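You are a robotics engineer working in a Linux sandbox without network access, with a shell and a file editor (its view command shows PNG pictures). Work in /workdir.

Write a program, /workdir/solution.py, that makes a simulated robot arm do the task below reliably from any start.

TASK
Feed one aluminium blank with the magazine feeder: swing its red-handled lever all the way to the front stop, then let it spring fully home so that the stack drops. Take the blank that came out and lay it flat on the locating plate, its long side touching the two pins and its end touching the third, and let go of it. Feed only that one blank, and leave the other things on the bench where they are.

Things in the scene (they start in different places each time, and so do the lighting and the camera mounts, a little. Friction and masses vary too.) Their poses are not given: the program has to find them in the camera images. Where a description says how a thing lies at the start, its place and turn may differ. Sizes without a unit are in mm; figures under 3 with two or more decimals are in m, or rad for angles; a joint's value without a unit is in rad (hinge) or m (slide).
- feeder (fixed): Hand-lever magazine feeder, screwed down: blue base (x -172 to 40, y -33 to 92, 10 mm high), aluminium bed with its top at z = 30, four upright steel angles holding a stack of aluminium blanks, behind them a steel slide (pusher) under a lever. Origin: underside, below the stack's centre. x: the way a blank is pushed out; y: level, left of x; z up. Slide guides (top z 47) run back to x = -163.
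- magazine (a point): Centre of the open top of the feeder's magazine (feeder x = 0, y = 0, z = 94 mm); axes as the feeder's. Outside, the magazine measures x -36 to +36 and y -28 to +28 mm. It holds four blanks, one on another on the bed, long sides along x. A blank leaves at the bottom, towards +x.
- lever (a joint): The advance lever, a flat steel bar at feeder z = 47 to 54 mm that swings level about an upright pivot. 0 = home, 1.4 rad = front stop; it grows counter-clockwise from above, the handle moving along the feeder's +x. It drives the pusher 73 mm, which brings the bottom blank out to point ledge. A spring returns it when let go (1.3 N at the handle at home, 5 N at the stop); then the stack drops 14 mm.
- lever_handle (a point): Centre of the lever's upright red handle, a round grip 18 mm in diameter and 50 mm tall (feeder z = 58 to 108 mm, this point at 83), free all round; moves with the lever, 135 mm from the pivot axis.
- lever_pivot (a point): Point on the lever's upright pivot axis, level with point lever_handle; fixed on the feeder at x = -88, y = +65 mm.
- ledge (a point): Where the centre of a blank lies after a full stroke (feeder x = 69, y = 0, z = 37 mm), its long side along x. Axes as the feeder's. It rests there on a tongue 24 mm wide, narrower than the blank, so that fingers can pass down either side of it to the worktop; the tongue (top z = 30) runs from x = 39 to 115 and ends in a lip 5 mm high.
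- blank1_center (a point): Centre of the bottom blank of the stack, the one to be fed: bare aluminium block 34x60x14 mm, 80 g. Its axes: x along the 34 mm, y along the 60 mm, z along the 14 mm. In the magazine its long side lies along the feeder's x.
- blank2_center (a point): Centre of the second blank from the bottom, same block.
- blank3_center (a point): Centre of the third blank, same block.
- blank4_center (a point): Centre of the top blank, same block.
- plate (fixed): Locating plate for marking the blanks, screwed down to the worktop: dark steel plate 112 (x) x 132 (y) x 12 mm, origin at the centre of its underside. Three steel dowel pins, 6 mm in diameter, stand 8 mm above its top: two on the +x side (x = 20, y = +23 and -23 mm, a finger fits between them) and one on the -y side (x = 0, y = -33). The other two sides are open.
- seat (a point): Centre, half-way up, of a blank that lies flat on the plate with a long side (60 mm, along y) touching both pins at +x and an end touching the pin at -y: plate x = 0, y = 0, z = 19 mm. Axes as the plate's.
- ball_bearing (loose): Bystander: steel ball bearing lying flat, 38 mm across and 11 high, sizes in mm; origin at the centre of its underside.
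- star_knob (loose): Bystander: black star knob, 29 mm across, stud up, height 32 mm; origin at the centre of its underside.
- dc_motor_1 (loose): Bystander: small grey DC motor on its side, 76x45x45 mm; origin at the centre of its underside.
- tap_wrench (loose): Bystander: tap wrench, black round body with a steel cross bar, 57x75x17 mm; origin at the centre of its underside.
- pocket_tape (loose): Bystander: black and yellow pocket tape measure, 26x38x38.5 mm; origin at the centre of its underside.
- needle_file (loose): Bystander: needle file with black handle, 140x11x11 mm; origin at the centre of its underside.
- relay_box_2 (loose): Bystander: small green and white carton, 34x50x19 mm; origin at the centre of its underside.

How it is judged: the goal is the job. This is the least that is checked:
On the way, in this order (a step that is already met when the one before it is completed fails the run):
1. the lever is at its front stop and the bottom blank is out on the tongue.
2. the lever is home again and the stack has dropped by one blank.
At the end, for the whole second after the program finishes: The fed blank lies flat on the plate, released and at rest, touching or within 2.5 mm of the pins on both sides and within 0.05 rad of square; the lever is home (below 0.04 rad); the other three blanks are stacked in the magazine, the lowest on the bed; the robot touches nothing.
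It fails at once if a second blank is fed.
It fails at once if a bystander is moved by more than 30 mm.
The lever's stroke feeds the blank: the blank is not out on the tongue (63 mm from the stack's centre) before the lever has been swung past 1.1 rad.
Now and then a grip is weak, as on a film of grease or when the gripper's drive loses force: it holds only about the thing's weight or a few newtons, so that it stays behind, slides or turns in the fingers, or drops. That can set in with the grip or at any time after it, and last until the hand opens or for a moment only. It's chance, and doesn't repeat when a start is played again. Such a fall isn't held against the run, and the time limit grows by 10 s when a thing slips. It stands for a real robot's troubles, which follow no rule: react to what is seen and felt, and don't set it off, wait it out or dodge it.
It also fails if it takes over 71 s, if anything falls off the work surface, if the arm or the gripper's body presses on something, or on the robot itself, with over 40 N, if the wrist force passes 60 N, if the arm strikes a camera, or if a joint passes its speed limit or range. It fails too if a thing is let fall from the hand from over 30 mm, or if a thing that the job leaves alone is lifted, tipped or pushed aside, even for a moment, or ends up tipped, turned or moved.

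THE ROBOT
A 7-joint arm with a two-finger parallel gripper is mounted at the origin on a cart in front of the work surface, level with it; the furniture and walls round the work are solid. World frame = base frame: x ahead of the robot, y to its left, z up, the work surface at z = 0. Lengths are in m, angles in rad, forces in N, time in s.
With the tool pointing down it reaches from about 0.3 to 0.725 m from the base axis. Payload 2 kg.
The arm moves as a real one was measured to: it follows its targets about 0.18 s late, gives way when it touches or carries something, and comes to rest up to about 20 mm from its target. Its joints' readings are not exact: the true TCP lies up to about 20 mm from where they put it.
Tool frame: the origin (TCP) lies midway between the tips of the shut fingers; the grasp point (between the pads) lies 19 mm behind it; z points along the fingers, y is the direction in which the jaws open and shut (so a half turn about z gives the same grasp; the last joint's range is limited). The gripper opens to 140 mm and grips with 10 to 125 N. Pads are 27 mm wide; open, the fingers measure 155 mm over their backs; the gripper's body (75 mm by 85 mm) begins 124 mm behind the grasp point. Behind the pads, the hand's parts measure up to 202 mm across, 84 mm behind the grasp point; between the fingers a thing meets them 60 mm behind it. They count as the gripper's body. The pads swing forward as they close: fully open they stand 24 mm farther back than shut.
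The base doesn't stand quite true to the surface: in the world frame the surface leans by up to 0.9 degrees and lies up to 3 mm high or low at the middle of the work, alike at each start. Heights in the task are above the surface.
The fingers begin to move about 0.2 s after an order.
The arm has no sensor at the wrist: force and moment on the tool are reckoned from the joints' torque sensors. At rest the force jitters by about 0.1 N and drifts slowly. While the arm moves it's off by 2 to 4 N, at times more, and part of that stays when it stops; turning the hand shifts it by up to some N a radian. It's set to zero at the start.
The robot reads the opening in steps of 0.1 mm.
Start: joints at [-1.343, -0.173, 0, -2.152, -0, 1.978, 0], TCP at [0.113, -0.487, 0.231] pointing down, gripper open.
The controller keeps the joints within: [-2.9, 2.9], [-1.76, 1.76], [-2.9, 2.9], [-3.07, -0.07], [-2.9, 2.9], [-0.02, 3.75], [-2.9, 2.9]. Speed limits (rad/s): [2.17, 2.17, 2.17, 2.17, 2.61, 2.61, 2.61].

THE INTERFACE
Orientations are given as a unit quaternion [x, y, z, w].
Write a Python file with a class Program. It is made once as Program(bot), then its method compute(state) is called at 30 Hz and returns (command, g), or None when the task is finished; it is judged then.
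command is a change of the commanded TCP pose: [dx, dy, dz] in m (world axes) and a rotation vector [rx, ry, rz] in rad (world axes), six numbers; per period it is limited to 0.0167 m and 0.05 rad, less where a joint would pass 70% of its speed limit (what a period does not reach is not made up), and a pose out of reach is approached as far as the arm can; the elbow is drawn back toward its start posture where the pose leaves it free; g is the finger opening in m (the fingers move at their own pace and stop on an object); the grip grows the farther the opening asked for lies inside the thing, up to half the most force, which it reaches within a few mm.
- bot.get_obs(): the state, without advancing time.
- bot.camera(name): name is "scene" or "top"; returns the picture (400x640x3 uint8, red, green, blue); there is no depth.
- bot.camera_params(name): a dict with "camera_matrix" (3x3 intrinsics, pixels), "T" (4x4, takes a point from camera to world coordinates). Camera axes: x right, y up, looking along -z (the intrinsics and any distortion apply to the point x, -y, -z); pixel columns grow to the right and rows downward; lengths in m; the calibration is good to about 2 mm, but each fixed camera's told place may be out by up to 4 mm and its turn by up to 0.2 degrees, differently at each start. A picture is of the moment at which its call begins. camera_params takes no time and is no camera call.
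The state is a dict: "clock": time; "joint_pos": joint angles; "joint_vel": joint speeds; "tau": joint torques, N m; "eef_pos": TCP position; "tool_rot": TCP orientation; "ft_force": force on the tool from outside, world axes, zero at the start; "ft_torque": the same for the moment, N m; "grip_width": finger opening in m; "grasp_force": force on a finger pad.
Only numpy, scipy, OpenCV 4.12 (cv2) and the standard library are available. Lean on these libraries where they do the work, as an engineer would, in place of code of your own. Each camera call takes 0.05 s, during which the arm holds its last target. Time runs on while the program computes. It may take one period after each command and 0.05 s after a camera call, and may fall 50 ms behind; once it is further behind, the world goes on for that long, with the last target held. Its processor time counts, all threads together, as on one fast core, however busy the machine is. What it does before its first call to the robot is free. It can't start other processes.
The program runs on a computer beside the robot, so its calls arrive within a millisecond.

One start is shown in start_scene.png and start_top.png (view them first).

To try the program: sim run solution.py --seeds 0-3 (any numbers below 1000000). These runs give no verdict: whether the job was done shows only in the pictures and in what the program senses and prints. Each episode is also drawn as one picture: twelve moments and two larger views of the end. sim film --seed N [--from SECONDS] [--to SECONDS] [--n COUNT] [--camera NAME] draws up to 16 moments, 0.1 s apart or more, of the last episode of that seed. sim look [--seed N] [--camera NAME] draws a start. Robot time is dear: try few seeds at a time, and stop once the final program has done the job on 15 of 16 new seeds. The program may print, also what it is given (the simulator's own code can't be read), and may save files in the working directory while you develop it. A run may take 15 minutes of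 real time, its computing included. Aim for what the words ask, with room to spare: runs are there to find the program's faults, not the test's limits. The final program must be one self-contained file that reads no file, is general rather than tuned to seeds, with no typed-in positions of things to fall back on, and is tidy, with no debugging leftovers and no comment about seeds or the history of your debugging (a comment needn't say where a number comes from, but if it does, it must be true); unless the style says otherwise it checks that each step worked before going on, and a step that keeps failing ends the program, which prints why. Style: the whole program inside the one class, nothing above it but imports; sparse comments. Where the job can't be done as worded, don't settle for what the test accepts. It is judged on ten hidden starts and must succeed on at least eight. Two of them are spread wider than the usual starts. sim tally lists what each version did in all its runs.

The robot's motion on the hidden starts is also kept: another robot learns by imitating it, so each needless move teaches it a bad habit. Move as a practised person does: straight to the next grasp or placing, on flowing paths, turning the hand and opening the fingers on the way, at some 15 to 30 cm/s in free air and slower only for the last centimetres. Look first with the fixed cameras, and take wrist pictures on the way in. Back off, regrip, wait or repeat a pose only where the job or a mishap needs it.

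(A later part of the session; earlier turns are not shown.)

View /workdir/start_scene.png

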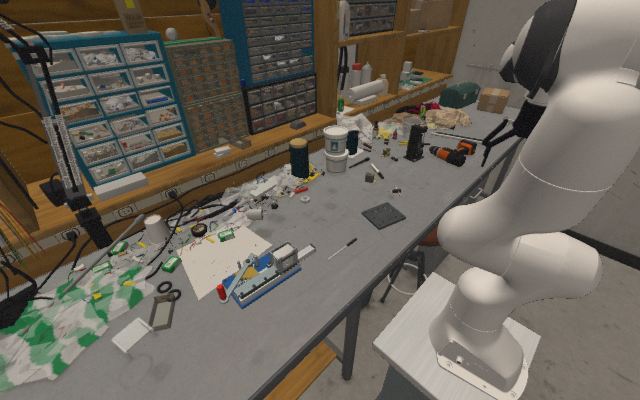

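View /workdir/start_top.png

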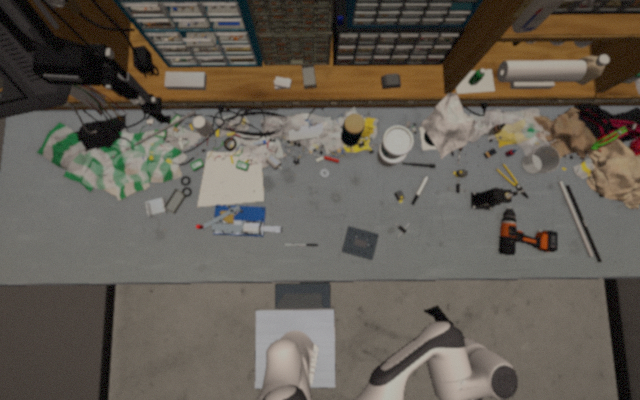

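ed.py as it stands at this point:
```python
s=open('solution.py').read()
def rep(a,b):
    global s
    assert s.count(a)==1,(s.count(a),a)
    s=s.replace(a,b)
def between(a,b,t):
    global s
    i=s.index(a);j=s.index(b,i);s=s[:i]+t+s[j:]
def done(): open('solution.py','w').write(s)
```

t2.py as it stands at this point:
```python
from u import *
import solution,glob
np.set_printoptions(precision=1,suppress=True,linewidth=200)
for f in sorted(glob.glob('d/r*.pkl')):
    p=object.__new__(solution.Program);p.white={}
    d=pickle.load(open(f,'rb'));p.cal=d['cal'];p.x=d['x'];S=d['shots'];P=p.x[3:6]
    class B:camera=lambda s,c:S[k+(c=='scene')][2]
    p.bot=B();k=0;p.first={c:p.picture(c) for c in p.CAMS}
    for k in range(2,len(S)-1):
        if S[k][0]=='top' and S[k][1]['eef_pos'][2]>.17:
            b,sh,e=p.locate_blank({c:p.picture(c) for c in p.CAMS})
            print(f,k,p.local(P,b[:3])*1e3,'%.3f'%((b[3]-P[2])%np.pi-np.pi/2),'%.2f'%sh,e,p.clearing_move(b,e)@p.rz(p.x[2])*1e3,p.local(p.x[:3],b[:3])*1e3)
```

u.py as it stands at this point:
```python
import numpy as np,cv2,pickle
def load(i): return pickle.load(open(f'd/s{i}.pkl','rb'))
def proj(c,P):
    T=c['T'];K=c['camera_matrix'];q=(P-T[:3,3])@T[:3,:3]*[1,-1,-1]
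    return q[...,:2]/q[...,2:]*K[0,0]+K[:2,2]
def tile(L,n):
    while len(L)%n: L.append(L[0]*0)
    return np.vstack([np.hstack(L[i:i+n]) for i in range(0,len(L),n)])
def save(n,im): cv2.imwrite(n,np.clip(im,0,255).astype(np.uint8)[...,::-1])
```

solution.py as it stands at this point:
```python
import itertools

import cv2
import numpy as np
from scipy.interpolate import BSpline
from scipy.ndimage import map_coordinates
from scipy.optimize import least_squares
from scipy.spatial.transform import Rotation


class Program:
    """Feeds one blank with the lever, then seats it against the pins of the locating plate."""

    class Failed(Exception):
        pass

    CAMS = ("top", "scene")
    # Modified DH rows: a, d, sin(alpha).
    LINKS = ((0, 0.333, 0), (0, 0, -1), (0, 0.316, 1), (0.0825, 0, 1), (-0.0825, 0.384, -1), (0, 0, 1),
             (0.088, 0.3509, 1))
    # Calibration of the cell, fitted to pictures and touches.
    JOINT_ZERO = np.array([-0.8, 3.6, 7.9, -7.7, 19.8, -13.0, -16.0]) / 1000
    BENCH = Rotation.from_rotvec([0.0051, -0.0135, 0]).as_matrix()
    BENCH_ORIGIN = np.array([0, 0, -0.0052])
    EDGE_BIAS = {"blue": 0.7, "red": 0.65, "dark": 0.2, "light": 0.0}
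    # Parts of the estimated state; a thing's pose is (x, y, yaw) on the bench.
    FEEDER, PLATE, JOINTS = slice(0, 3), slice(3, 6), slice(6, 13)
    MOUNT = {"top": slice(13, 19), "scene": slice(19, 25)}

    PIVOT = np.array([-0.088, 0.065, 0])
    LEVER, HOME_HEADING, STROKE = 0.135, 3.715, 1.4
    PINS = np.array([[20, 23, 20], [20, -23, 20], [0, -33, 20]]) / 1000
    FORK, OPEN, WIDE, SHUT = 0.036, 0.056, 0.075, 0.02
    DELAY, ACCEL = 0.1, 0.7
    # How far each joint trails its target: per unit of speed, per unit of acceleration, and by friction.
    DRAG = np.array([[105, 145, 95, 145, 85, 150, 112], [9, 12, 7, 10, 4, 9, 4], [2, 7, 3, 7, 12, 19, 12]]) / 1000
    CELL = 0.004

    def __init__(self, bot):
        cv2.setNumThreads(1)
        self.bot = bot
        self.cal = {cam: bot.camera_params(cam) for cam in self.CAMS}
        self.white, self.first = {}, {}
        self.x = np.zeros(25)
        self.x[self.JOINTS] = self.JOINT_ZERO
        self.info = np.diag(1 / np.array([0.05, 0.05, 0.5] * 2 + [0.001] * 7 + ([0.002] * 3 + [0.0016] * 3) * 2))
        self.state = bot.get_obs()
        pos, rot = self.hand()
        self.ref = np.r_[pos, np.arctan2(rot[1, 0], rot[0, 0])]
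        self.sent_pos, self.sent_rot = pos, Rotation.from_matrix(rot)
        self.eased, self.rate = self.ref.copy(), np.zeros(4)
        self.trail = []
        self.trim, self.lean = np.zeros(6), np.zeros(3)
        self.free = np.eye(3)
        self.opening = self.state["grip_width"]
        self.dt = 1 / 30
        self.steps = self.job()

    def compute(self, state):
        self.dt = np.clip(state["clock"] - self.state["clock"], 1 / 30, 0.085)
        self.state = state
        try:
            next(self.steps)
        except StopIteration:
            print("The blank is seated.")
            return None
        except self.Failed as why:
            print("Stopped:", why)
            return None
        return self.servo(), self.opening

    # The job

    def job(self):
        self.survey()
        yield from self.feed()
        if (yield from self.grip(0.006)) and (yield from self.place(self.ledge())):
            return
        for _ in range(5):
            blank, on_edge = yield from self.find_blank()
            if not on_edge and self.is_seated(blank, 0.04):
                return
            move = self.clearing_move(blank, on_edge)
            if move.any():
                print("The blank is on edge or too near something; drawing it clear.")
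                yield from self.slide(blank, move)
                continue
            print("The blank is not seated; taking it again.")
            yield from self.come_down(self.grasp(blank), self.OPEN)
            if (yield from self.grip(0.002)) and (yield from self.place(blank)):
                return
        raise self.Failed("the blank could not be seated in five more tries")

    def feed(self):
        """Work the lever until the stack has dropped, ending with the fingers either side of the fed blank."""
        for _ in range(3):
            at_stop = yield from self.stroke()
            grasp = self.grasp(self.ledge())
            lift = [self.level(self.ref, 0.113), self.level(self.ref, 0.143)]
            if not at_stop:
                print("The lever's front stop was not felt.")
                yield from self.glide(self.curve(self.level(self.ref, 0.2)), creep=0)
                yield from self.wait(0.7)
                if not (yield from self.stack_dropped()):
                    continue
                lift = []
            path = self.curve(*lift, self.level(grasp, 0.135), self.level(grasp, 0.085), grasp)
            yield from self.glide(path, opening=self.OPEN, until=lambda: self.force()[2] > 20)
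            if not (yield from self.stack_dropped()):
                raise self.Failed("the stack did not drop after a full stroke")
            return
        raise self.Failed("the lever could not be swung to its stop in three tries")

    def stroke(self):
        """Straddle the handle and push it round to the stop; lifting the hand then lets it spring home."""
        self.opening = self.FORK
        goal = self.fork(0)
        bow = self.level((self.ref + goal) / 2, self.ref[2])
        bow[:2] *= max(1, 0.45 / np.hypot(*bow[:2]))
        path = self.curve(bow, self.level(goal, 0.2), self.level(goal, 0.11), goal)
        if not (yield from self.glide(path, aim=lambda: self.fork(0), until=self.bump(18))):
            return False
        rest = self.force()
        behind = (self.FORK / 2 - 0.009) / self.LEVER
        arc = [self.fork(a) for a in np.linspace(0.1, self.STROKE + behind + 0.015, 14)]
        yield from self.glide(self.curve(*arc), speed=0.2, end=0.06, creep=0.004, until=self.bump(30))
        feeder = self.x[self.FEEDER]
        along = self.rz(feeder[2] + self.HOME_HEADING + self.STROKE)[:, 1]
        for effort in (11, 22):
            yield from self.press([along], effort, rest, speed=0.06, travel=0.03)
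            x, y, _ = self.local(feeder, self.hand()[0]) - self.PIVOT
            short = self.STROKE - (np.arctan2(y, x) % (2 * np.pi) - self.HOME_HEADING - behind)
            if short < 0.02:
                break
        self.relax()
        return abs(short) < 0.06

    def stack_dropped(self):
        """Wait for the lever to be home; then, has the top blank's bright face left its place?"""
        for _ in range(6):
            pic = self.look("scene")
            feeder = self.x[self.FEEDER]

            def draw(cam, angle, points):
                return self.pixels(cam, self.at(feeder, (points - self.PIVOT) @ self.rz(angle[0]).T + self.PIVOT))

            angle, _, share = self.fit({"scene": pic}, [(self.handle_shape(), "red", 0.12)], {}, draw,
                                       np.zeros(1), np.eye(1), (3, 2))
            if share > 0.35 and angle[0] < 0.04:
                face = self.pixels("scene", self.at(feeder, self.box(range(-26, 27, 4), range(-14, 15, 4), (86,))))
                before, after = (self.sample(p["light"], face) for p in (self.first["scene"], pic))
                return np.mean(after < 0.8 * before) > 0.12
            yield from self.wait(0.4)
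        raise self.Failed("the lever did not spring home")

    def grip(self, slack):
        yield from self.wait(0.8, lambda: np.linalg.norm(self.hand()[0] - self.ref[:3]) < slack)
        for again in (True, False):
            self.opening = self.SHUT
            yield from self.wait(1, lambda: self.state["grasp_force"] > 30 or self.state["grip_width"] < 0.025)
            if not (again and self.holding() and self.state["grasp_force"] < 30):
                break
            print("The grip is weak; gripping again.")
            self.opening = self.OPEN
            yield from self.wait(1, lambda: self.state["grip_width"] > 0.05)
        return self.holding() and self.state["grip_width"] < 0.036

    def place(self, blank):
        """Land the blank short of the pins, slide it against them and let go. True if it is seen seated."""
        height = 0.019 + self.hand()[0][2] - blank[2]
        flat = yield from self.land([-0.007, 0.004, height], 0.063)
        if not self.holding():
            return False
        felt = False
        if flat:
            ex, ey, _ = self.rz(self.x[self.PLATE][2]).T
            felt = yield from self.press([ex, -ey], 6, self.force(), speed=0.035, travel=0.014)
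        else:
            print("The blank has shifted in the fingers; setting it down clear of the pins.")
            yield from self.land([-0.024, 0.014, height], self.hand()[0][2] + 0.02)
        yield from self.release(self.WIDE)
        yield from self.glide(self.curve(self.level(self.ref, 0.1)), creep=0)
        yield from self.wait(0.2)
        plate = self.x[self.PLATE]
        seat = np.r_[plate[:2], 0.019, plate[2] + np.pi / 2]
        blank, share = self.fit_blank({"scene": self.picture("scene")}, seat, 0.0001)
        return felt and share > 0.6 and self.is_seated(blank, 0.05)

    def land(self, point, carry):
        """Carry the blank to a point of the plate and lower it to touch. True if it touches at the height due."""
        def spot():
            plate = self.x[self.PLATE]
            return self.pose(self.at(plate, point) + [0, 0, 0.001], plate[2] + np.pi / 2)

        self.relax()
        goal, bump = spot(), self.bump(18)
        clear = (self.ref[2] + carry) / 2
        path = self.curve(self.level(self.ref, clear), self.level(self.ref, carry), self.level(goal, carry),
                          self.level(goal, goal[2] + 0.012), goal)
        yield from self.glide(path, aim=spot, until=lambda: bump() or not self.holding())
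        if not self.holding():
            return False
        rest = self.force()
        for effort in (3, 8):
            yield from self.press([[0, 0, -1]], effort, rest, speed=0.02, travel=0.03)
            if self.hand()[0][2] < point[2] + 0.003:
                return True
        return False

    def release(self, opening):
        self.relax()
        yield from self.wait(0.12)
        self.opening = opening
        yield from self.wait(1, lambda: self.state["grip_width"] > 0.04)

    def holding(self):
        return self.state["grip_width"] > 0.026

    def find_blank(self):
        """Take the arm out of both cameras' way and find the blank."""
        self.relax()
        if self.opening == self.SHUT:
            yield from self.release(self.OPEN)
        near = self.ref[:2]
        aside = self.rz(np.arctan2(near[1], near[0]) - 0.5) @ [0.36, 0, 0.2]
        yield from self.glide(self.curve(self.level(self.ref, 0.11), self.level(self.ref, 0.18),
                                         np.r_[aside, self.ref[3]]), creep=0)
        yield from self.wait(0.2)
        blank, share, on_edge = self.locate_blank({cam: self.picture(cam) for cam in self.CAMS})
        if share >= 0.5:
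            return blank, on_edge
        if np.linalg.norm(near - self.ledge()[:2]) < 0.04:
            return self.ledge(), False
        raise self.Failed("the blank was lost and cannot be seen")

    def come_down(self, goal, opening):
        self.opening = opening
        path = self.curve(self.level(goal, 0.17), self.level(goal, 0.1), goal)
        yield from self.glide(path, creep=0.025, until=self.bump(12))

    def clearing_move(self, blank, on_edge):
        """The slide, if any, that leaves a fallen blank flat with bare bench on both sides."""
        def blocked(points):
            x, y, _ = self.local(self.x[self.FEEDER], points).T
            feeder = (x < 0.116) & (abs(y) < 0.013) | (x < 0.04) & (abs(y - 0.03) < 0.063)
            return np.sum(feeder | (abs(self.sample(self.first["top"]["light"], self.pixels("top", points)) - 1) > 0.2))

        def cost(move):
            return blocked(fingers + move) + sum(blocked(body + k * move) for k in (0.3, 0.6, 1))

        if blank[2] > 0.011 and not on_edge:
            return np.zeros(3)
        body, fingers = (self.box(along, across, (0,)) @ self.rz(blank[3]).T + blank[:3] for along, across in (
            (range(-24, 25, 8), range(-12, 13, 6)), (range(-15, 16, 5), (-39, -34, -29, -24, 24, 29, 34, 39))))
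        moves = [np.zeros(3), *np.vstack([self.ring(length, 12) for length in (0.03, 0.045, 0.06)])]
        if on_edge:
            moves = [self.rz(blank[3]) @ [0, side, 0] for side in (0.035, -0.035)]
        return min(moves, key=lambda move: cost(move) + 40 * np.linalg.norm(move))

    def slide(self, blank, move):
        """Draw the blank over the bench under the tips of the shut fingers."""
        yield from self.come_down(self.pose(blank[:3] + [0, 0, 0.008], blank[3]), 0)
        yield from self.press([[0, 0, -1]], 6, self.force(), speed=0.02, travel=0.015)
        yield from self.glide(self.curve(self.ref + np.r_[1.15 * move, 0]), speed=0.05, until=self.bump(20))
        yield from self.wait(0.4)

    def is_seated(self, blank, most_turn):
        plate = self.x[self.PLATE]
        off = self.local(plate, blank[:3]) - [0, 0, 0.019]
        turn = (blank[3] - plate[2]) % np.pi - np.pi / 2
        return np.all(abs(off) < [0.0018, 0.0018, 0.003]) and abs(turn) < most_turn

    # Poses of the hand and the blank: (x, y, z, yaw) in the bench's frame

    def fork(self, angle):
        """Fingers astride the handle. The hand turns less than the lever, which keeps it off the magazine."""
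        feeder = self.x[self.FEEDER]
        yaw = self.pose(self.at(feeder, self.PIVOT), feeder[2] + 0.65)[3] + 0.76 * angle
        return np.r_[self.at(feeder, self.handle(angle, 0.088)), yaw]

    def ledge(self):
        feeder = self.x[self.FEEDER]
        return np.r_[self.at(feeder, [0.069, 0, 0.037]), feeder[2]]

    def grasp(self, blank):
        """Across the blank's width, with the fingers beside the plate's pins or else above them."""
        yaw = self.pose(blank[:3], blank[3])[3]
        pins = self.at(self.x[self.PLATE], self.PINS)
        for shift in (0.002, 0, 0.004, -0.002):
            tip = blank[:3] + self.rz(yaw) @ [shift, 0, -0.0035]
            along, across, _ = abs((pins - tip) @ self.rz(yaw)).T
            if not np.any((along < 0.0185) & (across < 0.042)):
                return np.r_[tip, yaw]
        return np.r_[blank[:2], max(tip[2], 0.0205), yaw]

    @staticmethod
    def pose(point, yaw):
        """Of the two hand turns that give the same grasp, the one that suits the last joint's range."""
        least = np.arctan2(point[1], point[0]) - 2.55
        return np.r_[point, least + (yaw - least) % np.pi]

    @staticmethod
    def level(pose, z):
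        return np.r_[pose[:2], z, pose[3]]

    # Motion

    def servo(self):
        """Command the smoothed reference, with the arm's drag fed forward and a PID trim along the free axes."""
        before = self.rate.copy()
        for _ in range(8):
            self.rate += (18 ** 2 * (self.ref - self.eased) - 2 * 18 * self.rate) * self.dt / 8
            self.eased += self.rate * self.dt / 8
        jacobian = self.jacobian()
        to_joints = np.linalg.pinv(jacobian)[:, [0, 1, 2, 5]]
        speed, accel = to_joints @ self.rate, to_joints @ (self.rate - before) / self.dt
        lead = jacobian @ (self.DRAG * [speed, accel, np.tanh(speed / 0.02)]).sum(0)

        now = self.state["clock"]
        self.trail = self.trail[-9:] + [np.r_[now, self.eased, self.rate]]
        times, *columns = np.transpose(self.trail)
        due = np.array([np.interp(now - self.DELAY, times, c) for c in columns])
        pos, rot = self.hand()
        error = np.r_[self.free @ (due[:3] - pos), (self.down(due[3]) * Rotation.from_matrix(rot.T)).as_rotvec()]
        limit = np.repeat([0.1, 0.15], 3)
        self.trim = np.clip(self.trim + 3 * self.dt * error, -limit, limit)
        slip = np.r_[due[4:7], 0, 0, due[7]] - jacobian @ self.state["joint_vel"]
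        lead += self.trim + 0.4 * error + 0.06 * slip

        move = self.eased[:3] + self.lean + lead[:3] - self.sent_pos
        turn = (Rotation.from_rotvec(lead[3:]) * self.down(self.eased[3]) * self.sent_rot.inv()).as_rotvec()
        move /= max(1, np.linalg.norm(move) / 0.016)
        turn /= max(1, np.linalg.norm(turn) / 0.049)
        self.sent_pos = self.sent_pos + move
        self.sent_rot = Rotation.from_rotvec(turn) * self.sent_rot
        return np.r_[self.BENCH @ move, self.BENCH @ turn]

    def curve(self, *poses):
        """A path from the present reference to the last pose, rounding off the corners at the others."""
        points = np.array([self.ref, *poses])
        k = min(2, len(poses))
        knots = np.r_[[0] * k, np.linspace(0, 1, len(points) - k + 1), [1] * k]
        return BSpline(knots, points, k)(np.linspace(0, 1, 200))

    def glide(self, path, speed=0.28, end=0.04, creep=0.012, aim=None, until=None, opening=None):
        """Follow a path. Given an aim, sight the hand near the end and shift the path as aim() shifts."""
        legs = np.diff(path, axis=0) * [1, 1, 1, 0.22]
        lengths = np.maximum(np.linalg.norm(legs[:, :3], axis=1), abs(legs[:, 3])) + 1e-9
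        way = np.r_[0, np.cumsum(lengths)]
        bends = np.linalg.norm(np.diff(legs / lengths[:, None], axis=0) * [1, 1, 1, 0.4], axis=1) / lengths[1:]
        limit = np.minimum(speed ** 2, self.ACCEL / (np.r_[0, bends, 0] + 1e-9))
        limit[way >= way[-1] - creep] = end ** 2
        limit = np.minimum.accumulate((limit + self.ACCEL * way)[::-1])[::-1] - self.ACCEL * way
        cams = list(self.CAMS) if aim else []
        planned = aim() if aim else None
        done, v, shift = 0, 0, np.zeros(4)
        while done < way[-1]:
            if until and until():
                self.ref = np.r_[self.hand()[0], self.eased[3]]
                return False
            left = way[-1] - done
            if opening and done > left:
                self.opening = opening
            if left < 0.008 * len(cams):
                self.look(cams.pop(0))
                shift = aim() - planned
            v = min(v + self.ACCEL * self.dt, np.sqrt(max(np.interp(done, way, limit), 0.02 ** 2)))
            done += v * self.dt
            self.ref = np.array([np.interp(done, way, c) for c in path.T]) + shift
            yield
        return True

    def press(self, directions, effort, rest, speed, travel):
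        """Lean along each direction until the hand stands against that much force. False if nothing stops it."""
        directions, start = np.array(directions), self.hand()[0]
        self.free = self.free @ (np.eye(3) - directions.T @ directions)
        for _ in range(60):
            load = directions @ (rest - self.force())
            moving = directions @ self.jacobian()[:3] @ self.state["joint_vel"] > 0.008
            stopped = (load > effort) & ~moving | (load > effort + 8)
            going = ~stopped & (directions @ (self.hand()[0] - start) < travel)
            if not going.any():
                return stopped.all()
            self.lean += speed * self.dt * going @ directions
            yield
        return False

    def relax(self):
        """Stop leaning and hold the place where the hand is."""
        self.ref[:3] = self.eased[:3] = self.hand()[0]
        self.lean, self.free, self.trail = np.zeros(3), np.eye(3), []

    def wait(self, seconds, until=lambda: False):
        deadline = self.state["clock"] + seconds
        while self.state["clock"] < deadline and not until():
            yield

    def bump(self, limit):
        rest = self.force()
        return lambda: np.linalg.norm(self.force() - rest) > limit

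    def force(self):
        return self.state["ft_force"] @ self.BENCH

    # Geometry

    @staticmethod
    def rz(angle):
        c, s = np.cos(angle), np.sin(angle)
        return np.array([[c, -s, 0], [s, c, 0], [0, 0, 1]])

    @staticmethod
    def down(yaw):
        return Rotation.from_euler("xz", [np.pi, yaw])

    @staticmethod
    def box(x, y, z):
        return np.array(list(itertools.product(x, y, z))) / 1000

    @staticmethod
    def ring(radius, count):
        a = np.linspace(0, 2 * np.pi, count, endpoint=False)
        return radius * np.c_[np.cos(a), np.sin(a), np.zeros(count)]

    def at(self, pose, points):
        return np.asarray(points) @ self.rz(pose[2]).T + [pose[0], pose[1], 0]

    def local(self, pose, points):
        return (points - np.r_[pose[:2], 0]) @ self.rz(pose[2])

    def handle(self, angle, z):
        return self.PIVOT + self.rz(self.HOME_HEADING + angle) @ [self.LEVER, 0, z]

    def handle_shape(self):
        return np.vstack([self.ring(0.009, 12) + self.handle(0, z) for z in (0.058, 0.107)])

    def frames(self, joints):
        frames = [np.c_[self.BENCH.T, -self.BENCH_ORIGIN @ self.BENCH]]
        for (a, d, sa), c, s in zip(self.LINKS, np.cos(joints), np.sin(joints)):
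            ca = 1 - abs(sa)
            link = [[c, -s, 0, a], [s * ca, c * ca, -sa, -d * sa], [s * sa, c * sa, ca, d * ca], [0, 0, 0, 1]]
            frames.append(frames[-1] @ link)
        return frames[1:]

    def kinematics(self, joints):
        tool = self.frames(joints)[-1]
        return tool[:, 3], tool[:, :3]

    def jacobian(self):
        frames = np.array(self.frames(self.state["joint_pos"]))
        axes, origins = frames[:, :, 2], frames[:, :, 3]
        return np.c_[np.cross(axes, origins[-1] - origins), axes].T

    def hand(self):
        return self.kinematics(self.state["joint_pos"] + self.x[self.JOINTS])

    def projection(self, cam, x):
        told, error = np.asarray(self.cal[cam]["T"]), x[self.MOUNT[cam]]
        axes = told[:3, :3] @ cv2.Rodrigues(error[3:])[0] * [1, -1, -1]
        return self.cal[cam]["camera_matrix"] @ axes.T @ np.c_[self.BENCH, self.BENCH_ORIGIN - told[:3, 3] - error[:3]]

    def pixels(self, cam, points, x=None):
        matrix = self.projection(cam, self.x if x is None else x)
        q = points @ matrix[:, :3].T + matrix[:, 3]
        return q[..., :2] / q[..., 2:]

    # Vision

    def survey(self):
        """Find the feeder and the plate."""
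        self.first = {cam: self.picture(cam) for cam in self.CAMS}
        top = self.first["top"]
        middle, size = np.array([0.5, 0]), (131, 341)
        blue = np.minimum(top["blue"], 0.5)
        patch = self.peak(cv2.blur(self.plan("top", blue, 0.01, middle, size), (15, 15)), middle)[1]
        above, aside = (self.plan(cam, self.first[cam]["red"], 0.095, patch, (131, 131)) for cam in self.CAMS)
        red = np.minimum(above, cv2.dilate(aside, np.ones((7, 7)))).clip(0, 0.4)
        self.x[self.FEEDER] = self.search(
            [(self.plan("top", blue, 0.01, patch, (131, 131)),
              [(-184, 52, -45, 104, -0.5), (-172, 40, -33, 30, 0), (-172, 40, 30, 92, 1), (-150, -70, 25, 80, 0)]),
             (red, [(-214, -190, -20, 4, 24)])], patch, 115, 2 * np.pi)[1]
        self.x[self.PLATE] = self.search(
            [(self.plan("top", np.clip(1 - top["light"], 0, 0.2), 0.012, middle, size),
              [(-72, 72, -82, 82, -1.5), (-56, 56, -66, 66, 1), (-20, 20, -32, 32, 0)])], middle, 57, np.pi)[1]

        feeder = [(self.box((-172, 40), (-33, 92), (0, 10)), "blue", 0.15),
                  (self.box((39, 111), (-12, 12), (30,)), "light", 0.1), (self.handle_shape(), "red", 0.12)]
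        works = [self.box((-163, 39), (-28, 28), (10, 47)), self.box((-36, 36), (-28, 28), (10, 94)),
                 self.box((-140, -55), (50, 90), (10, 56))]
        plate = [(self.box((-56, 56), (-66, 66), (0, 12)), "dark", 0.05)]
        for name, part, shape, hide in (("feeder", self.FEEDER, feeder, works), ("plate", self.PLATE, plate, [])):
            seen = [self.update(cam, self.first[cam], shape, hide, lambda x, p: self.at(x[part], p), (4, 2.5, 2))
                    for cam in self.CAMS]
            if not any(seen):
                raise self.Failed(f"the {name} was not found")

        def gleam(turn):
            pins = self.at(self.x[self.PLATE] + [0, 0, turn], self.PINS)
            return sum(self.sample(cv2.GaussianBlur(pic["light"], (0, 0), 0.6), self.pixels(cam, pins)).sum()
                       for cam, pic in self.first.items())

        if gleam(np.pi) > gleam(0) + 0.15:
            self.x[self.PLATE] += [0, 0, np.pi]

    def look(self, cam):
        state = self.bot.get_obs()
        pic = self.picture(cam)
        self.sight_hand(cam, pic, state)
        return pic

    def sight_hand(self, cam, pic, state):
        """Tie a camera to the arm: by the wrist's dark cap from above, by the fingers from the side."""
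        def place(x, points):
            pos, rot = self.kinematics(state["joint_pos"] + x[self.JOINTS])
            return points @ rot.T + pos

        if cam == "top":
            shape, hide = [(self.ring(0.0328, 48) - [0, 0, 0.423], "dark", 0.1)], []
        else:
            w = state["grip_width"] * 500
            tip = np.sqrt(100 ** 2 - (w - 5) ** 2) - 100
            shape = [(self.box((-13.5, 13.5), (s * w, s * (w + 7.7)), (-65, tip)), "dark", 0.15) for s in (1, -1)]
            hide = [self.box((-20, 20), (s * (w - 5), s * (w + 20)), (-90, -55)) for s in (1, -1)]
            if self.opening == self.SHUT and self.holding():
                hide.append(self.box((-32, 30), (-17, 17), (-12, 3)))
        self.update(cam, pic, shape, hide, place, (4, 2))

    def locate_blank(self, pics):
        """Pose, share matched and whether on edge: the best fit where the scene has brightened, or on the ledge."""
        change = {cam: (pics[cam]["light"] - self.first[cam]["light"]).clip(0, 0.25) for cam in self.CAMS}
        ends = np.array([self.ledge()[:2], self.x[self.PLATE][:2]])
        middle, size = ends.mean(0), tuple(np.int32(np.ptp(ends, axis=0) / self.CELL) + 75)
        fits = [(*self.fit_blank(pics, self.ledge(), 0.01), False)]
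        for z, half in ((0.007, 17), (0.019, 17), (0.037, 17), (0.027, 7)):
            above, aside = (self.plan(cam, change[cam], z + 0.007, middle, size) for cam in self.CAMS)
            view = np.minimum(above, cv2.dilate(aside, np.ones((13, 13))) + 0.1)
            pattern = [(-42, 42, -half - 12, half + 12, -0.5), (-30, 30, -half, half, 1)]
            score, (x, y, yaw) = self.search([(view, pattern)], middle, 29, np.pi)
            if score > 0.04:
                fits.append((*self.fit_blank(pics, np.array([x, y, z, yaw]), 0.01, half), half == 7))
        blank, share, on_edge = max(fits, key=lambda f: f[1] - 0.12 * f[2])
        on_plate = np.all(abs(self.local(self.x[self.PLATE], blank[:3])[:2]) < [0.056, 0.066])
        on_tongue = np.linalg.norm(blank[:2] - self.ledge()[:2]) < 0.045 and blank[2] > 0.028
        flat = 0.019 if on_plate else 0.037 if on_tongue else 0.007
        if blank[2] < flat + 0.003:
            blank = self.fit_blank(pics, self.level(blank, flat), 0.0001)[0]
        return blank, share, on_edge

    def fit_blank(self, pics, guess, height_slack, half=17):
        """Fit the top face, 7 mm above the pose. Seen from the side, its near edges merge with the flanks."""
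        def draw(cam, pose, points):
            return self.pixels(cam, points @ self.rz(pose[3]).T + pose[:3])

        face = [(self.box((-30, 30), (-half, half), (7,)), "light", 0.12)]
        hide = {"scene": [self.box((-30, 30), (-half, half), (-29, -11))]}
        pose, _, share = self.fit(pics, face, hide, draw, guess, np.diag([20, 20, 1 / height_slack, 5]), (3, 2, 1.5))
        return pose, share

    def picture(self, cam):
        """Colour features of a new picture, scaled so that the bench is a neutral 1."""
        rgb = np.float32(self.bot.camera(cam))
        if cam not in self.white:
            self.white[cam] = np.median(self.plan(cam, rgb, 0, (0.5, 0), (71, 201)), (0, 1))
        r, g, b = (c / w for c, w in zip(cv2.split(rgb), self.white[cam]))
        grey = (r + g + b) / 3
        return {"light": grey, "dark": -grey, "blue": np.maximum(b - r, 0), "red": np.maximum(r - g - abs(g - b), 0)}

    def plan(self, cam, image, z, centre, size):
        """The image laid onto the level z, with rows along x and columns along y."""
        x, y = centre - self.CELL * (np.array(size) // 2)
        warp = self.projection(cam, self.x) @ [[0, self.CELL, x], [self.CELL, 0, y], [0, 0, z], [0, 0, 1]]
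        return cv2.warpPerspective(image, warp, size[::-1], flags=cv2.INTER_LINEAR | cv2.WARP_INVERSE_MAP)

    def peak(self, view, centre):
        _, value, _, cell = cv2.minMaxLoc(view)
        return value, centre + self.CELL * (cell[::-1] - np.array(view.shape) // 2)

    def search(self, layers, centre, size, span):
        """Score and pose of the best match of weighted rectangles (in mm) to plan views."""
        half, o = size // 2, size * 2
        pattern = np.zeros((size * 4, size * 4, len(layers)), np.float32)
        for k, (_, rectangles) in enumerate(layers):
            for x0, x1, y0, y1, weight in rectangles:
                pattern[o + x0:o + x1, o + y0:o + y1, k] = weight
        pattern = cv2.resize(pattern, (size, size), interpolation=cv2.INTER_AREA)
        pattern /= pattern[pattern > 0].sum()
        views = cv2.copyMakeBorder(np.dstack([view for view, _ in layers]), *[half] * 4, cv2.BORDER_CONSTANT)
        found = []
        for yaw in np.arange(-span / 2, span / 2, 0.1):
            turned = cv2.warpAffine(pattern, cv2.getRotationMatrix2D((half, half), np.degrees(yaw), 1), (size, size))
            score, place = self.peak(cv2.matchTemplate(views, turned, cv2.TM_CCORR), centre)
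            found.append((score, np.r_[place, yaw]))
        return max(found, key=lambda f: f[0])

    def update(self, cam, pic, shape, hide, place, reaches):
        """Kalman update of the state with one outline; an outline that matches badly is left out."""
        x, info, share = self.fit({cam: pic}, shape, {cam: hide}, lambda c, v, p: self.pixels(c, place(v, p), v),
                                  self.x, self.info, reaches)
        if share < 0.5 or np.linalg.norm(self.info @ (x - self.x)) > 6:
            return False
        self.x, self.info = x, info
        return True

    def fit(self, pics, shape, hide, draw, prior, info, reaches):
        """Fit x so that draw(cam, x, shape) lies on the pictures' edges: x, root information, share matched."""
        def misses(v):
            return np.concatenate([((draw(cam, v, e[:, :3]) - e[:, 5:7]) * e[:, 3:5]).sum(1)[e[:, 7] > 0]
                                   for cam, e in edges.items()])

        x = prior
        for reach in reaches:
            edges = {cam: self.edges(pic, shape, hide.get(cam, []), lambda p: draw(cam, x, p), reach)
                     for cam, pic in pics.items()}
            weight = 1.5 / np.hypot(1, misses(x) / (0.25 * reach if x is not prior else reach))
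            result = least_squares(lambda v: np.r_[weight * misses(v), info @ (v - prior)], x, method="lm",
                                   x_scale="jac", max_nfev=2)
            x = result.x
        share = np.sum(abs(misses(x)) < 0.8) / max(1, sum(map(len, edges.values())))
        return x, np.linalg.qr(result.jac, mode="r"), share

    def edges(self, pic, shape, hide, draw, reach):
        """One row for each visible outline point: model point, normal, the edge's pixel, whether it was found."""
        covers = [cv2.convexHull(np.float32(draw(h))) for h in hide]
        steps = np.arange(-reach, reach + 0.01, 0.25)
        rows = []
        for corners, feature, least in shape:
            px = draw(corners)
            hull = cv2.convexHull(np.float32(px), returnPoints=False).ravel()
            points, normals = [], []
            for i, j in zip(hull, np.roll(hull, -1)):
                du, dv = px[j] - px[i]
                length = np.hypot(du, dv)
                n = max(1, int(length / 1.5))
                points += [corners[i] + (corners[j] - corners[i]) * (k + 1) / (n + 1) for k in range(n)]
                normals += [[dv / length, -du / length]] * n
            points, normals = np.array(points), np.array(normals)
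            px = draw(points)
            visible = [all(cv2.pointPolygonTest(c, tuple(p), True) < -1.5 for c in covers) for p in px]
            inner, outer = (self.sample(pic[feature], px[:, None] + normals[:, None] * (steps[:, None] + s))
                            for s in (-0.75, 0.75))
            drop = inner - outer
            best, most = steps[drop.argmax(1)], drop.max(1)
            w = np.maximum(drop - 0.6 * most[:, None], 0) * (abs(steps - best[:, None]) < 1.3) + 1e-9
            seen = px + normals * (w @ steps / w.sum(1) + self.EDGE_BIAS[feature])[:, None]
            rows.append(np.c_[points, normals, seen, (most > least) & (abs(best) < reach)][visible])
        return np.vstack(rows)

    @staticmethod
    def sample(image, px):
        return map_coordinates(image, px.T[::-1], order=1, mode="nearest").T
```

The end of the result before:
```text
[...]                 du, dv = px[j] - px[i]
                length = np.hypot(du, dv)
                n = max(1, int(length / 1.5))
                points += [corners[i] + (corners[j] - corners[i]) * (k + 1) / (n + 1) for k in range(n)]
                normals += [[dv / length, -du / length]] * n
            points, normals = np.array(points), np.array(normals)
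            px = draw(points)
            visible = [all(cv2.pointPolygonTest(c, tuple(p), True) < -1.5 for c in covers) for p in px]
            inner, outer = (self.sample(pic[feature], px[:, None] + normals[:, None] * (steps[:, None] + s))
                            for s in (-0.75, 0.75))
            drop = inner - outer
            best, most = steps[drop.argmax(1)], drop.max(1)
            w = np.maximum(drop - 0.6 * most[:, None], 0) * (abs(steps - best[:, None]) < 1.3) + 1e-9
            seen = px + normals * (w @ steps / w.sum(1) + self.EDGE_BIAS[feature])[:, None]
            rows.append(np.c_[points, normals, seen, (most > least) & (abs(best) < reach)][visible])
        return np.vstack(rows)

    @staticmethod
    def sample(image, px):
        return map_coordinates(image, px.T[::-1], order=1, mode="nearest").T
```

```bash
cd /workdir; python3 - <<'E'
from ed import *
between('''        for _ in range(5):
            blank, on_edge''','''            move = self.clearing''','''        for tries in itertools.count():
            blank, on_edge = yield from self.find_blank()
            if not on_edge and self.is_seated(blank, 0.04):
                return
            if tries == 5:
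                raise self.Failed("the blank could not be seated in five more tries")
''')
rep('''                return
        raise self.Failed("the blank could not be seated in five more tries")
''','''                return
''')
rep("self.slide(blank, move)","self.slide(blank, move, on_edge)")
between('''    def slide(''','''        yield from self.press([[0, 0, -1]], 6''','''    def slide(self, blank, move, on_edge):
        """Draw the blank along under the shut fingertips. One on edge is drawn by its leading rim, so it tips."""
        tip = blank[:3] + [0, 0, 0.008] + on_edge * 0.01 * move / np.linalg.norm(move)
        yield from self.come_down(self.pose(tip, blank[3]), 0)
''')
between('''            score, (x, y, yaw) = self.search([(view, pattern)]''','''        blank, share, on_edge = max''','''            x, y, yaw = self.search([(view, pattern)], middle, 29, np.pi)
            pose, share = self.fit_blank(pics, np.array([x, y, z, yaw]), 0.01, half)
            face = self.box((-22, 0, 22), (4 - half, 0, half - 4), (7,)) @ self.rz(pose[3]).T + pose[:3]
            new = self.sample(change["top"], self.pixels("top", face)).mean()
            x, y, _ = self.local(self.x[self.FEEDER], pose[:3])
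            over_tongue, in_feeder = x < 0.115 and abs(y) < 0.025, x < 0.05 and abs(y) < 0.04
            if (new > 0.12 or over_tongue and half == 17) and not in_feeder:
                fits.append((pose, share, half == 7))
''')
rep("2 * np.pi)[1]","2 * np.pi)");rep("57, np.pi)[1]","57, np.pi)");rep("key=lambda f: f[0])","key=lambda f: f[0])[1]");rep("Score and pose of","Pose of")
rep('''        if np.linalg.norm(near - self.ledge()[:2]) < 0.04:
            return self.ledge(), False
''','')
rep('''        if share >= 0.5:
            return blank, on_edge
        raise self.Failed("the blank was lost and cannot be seen")
''','''        if share < 0.5:
            raise self.Failed("the blank was lost and cannot be seen")
        return blank, on_edge
''')
rep("        near = self.ref[:2]\n","");rep("near[1], near[0]","self.ref[1], self.ref[0]")
done()
E
python3 t2.py | cut -c1-70; cat solution.py dev_tail.py inj2.py > devi.py; sim run devi.py --seeds 9
```

```text
d/r12d5af.pkl 8 [ 0.5 -0.5 19. ] -0.004 0.98 False [0. 0. 0.] [369.7  
d/r172bd1.pkl 5 [145.  244.6   7. ] -0.349 0.74 False [-4.4 29.7  0. ]
d/r172bd1.pkl 7 [177.5 229.6   7. ] -0.525 0.88 False [0. 0. 0.] [68.7
d/r172bd1.pkl 12 [ 0.1  0.1 19. ] -0.010 1.00 False [0. 0. 0.] [355.9 
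d/r17f493.pkl 5 [183.2 125.5   7. ] -0.169 0.91 False [-6.  29.4  0. ]
d/r17f493.pkl 7 [220.3 122.    7. ] -0.173 0.86 False [0. 0. 0.] [69.4
d/r17f493.pkl 12 [ 0.1  0.8 19. ] 0.015 1.00 False [0. 0. 0.] [ 233.4 
d/r451935.pkl 5 [-208.8  275.7    7. ] -0.203 1.00 False [0. 0. 0.] [ 
d/r451935.pkl 10 [ 0.4 -0.1 19. ] -0.002 0.95 False [0. 0. 0.] [314.2 
d/r4e52ee.pkl 8 [ 0.5  0.3 19. ] -0.003 0.97 False [0. 0. 0.] [356.   
d/r4e52ee.pkl 10 [ 0.5  0.3 19. ] -0.004 0.97 False [0. 0. 0.] [356.  
d/r50815d.pkl 5 [178.2 111.1   7. ] 0.441 1.00 False [0. 0. 0.] [82.1 
d/r50815d.pkl 10 [ 0.2 -0.  19. ] -0.012 0.98 False [0. 0. 0.] [258.3 
d/r699124.pkl 8 [ 0.7 -0.6 19. ] 0.019 1.00 False [0. 0. 0.] [380.8  7
d/r79cb72.pkl 5 [112.2 487.   37. ] -0.513 0.80 False [0. 0. 0.] [68. 
d/r79cb72.pkl 10 [ 0.1 -0.1 19. ] 0.018 1.00 False [0. 0. 0.] [550.8 1
d/r88ba81.pkl 8 [ 59.5 326.9  37. ] 0.254 0.82 False [0. 0. 0.] [65.5 
d/r88ba81.pkl 13 [ 0.1 -0.6 19. ] -0.013 0.98 False [0. 0. 0.] [ 368.2
d/r8ccf31.pkl 8 [ 0.4  0.2 19. ] 0.008 1.00 False [0. 0. 0.] [ 255.  -
d/rc6cd97.pkl 8 [-0.  -0.9 19. ] -0.002 1.00 False [0. 0. 0.] [327.2 -
d/rc82246.pkl 8 [ 0.2 -0.6 19. ] 0.023 0.97 False [0. 0. 0.] [289.7 13
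d/rf45199.pkl 5 [-130.7  399.7    7. ] 0.613 0.98 False [0. 0. 0.] [84
d/rf45199.pkl 10 [ 0.6 -0.4 19. ] -0.003 1.00 False [0. 0. 0.] [505.7 
seed 9: ran (43.52 s, 0.25 s of it while the program computed)
  peaks (forces smoothed over 0.04 s; joint_speed as a share of its limit): {'wrist_N': 16.47, 'joint_speed': 0.48}
  printed:
    Y 0.024
    14.60 blank [0.0714 0.0371 0.0274] True [-0.0006  0.035   0.    ] F [-0.3 -1.4 -1.5] g 70.0 0
    The blank is on edge or too near something; drawing it clear.
    23.00 blank [0.0713 0.0395 0.007 ] False [-0.006   0.0294  0.    ] F [-2.  -0.9 -1.2] g -0.0 0
    The blank is on edge or too near something; drawing it clear.
    31.10 blank [0.0693 0.0754 0.007 ] False [0. 0. 0.] F [-0.6  0.  -1.8] g 0.0 0
    The blank is not seated; taking it again.
    END 39.6
    TRUTH top [-0.3 -0.   1.7] 0.96
    TRUTH scene [ 0.1 -0.4  7.8] 1.0
    The blank is seated.
    17f493 [ 0.5965  0.1316 -1.7721  0.4496 -0.0774  0.0064] [ 0.2 -0.3 -0.   0.2  0.1  0.1  0. ]
seed 9 drawn, picture: /workdir/pics/film_55_9.png
1 run
```

```bash
cd /workdir; sim run solution.py --seeds 100-107
```

```text
seed 100: ran (15.42 s, 0.26 s of it while the program computed)
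  peaks (forces smoothed over 0.04 s; joint_speed as a share of its limit): {'wrist_N': 12.42, 'joint_speed': 0.51}
  printed:
    The blank is seated.
seed 101: ran (16.72 s, 0.26 s of it while the program computed)
  peaks (forces smoothed over 0.04 s; joint_speed as a share of its limit): {'wrist_N': 12.8, 'joint_speed': 0.5}
  printed:
    The blank is seated.
seed 102: ran (16.22 s, 0.25 s of it while the program computed)
  peaks (forces smoothed over 0.04 s; joint_speed as a share of its limit): {'wrist_N': 11.87, 'joint_speed': 0.5}
  printed:
    The blank is seated.
seed 103: ran (16.44 s, 0.24 s of it while the program computed)
  peaks (forces smoothed over 0.04 s; joint_speed as a share of its limit): {'wrist_N': 13.33, 'joint_speed': 0.51}
  printed:
    The blank is seated.
seed 104: ran (23.27 s, 0.23 s of it while the program computed)
  peaks (forces smoothed over 0.04 s; joint_speed as a share of its limit): {'wrist_N': 19.05, 'joint_speed': 0.48}
  printed:
    The blank is not seated; taking it again.
    The blank is seated.
seed 105: ran (16.46 s, 0.26 s of it while the program computed)
  peaks (forces smoothed over 0.04 s; joint_speed as a share of its limit): {'wrist_N': 13.61, 'joint_speed': 0.5}
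  printed:
    The blank is seated.
seed 106: ran (15.92 s, 0.26 s of it while the program computed)
  peaks (forces smoothed over 0.04 s; joint_speed as a share of its limit): {'wrist_N': 14.11, 'joint_speed': 0.5}
  printed:
    The blank is seated.
seed 107: ran (15.82 s, 0.26 s of it while the program computed)
  peaks (forces smoothed over 0.04 s; joint_speed as a share of its limit): {'wrist_N': 14.9, 'joint_speed': 0.49}
  printed:
    The blank is seated.
seed 100 drawn, picture: /workdir/pics/film_63_100.png
seed 101 drawn, picture: /workdir/pics/film_63_101.png
seed 102 drawn, picture: /workdir/pics/film_63_102.png
seed 103 drawn, picture: /workdir/pics/film_63_103.png
seed 104 drawn, picture: /workdir/pics/film_63_104.png
seed 105 drawn, picture: /workdir/pics/film_63_105.png
seed 106 drawn, picture: /workdir/pics/film_63_106.png
seed 107 drawn, picture: /workdir/pics/film_63_107.png
8 run
```

```bash
cd /workdir; sim film --seed 104 --from 9.5 --to 18 --n 16 --camera scene | tee o.txt; cp $(grep -o '/workdir/pics/.*png' o.txt) b.png; sim run solution.py --seeds 108-115
```

View /workdir/b.png

```text
picture: /workdir/pics/part_0_104.png
seed 108: ran (16.38 s, 0.25 s of it while the program computed)
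  peaks (forces smoothed over 0.04 s; joint_speed as a share of its limit): {'wrist_N': 13.92, 'joint_speed': 0.48}
  printed:
    The blank is seated.
seed 109: ran (15.57 s, 0.24 s of it while the program computed)
  peaks (forces smoothed over 0.04 s; joint_speed as a share of its limit): {'wrist_N': 15.45, 'joint_speed': 0.5}
  printed:
    The blank is seated.
seed 110: ran (16.65 s, 0.25 s of it while the program computed)
  peaks (forces smoothed over 0.04 s; joint_speed as a share of its limit): {'wrist_N': 13.42, 'joint_speed': 0.5}
  printed:
    The blank is seated.
seed 111: ran (16.42 s, 0.26 s of it while the program computed)
  peaks (forces smoothed over 0.04 s; joint_speed as a share of its limit): {'wrist_N': 11.32, 'joint_speed': 0.5}
  printed:
    The blank is seated.
seed 112: ran (16.36 s, 0.26 s of it while the program computed)
  peaks (forces smoothed over 0.04 s; joint_speed as a share of its limit): {'wrist_N': 14.29, 'joint_speed': 0.47}
  printed:
    The blank is seated.
seed 113: ran (16.64 s, 0.24 s of it while the program computed)
  peaks (forces smoothed over 0.04 s; joint_speed as a share of its limit): {'wrist_N': 12.99, 'joint_speed': 0.49}
  printed:
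    The blank is seated.
seed 114: ran (15.28 s, 0.25 s of it while the program computed)
  peaks (forces smoothed over 0.04 s; joint_speed as a share of its limit): {'wrist_N': 10.26, 'joint_speed': 0.5}
  printed:
    The blank is seated.
seed 115: ran (15.67 s, 0.27 s of it while the program computed)
  peaks (forces smoothed over 0.04 s; joint_speed as a share of its limit): {'wrist_N': 17.99, 'joint_speed': 0.49}
  printed:
    The blank is seated.
seed 108 drawn, picture: /workdir/pics/film_71_108.png
seed 109 drawn, picture: /workdir/pics/film_71_109.png
seed 110 drawn, picture: /workdir/pics/film_71_110.png
seed 111 drawn, picture: /workdir/pics/film_71_111.png
seed 112 drawn, picture: /workdir/pics/film_71_112.png
seed 113 drawn, picture: /workdir/pics/film_71_113.png
seed 114 drawn, picture: /workdir/pics/film_71_114.png
seed 115 drawn, picture: /workdir/pics/film_71_115.png
8 run
```

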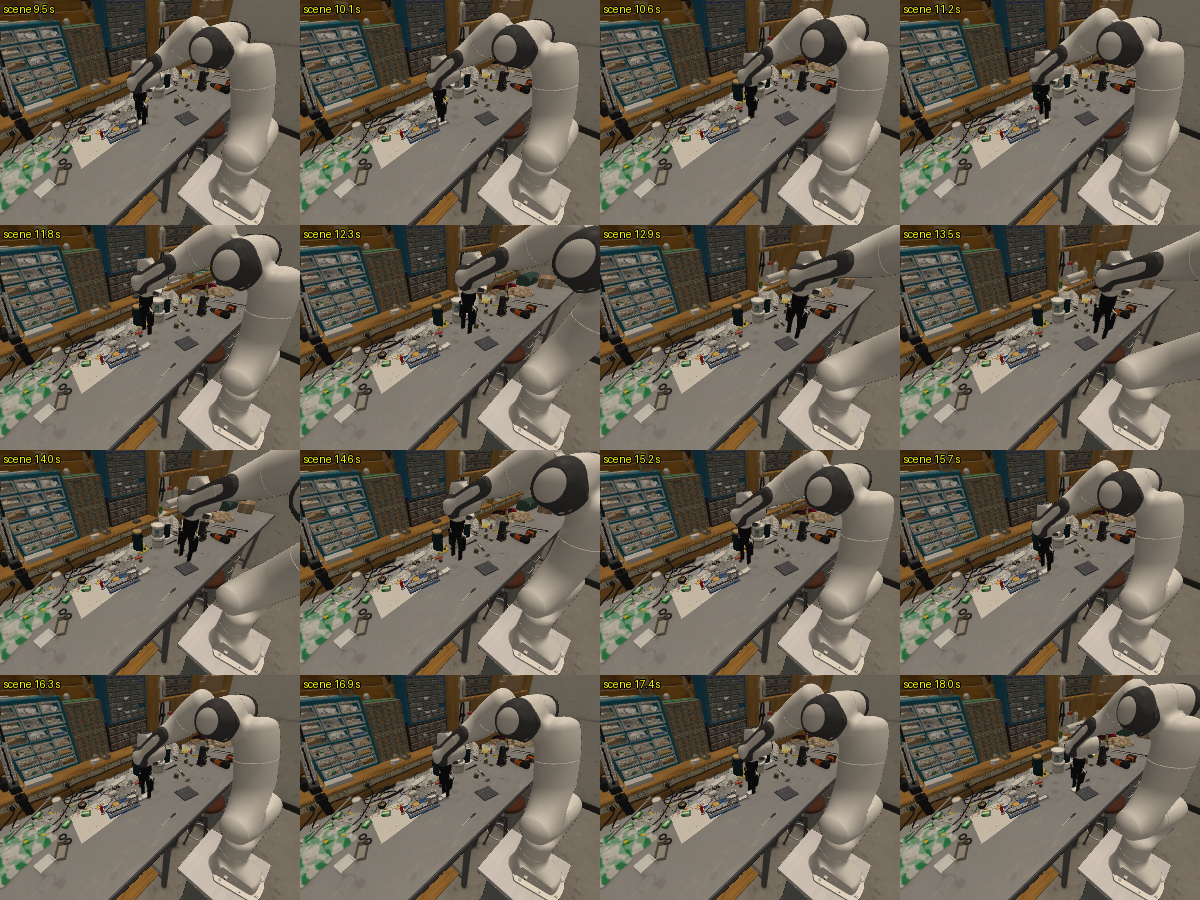

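```bash
cd /workdir; python3 - <<'E'
from u import *
import glob
L=[cv2.resize(cv2.imread(glob.glob(f'pics/film_*_{s}.png')[0])[835:1035,790:1090,::-1],None,fx=1.65,fy=1.65,interpolation=cv2.INTER_CUBIC)*1.25 for s in range(100,116)]
save('a.png',tile(L,4))
E
sim tally | tail -8; grep -n "note(\|seed\|pickle" solution.py; awk 'length>120' solution.py; mkdir -p dev; mv ba*.py dev*.py ed.py ex*.py grab.py idn.py inj*.py kin.py lg.py off.py t*.py u.py v*.py o.txt d b.png dev/; ls
```

View /workdir/a.png

```text
version 8, devi.py: 5 runs, on seeds 7-11; peak wrist force 15 N, highest fall 36 mm, largest shift of a thing to be left alone 0 mm
version 9, devi.py: 4 runs, on seeds 7-10; peak wrist force 14 N, highest fall 11 mm, largest shift of a thing to be left alone 0 mm
version 10, devi.py: 2 runs, on seeds 8-9; peak wrist force 14 N, highest fall 12 mm, largest shift of a thing to be left alone 0 mm
version 11, devi.py: 5 runs, on seeds 8-12; peak wrist force 18 N, highest fall 14 mm, largest shift of a thing to be left alone 0 mm
version 12, devi.py: 3 runs, on seeds 9-11; peak wrist force 18 N, highest fall 23 mm, largest shift of a thing to be left alone 4 mm
version 13, devi.py: 2 runs, on seeds 9-10; peak wrist force 61 N, highest fall 19 mm, largest shift of a thing to be left alone 28 mm
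version 14, devi.py: 1 runs, on seeds 9; peak wrist force 16 N, highest fall 5 mm, largest shift of a thing to be left alone 0 mm
version 15, solution.py as it stands: 16 runs, on seeds 100-115; peak wrist force 19 N, highest fall 6 mm, largest shift of a thing to be left alone 0 mm
a.png
dev
pics
solution.py
start_scene.png
start_top.png
```

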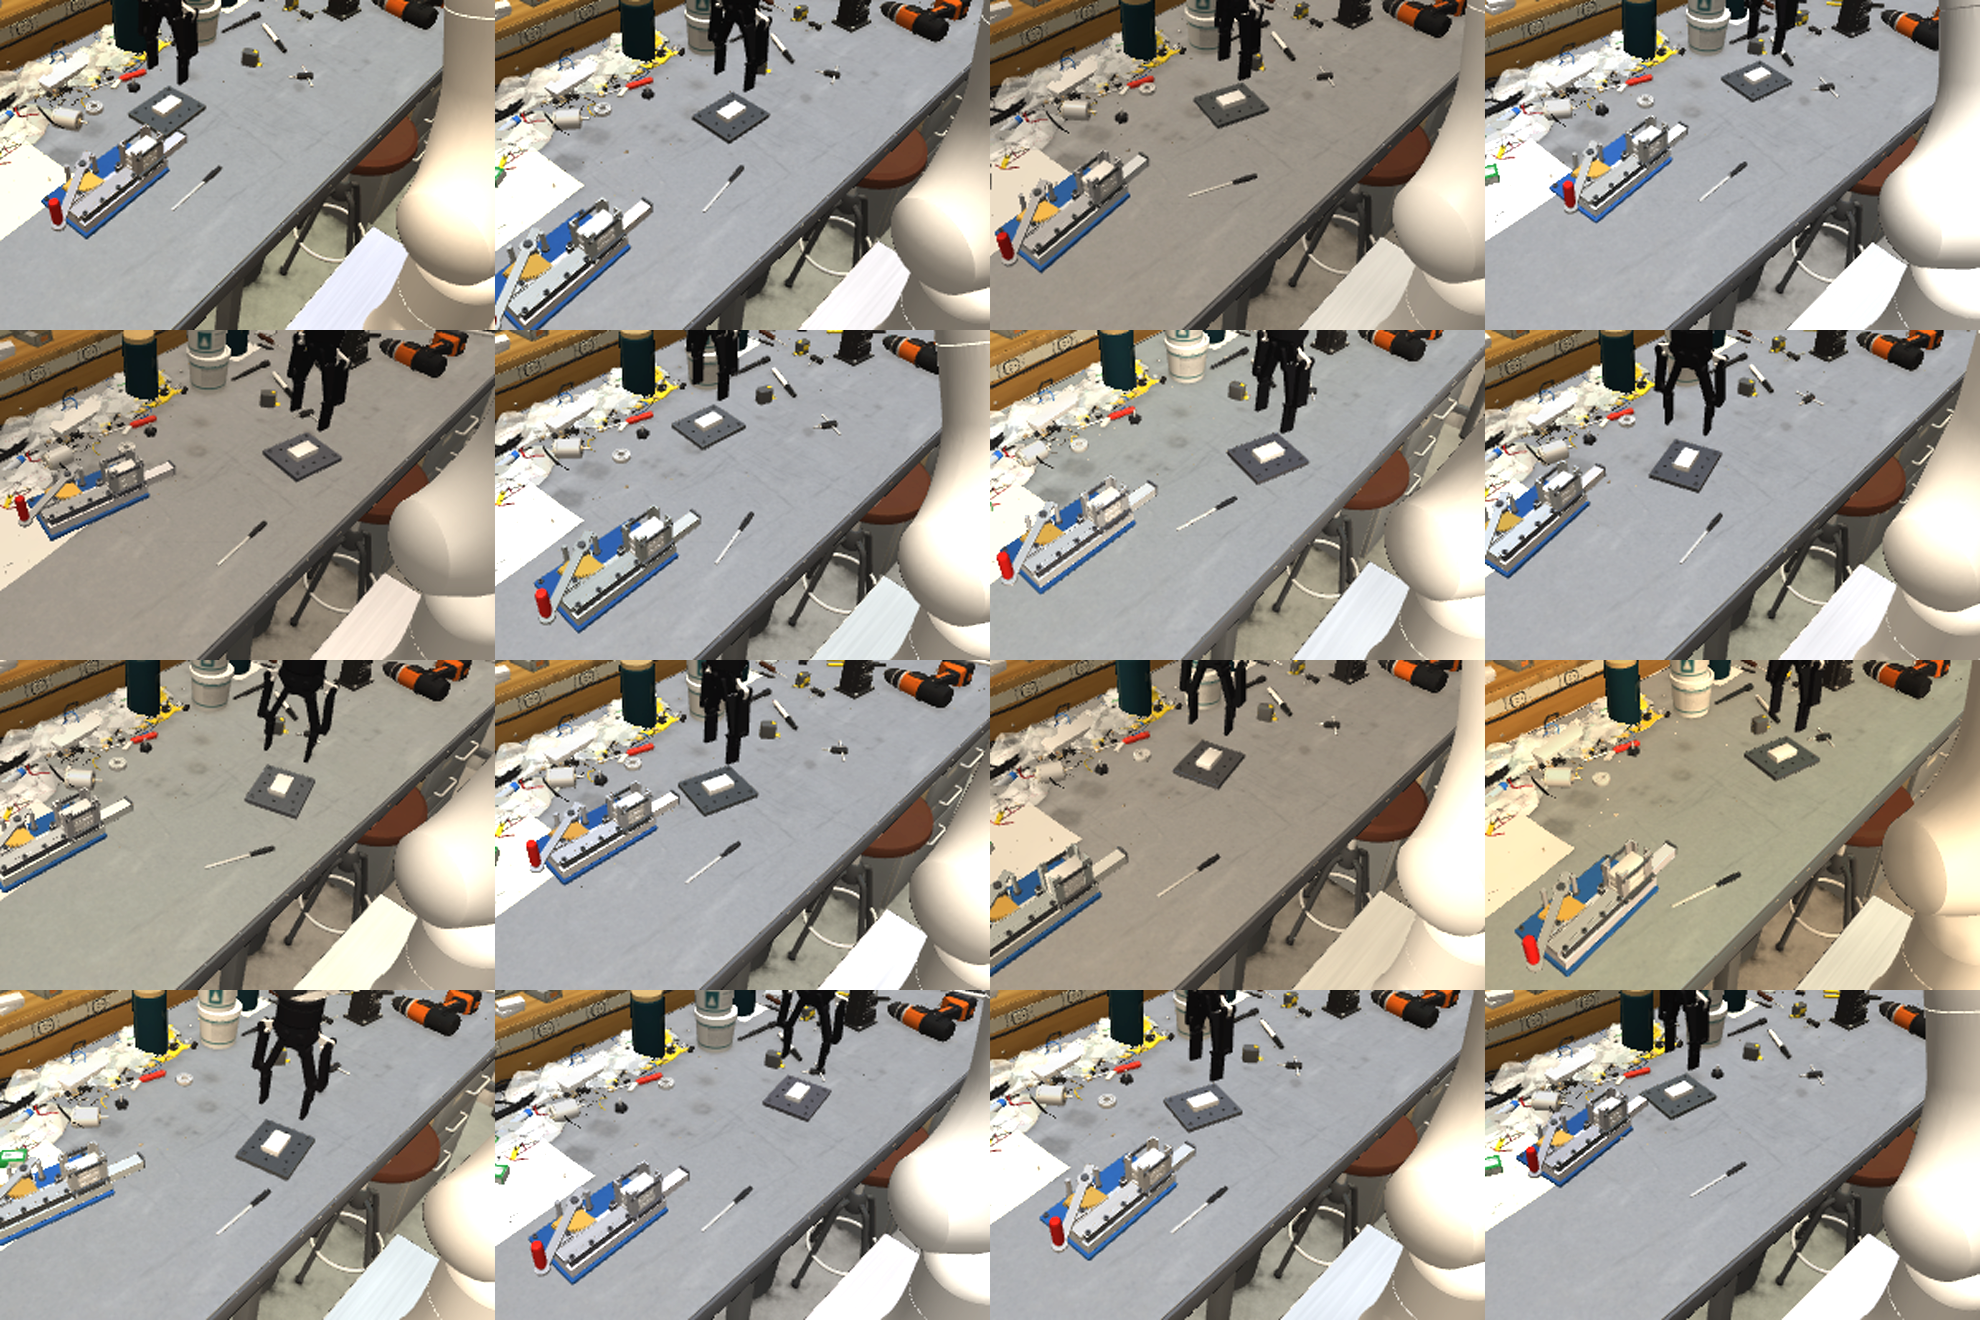

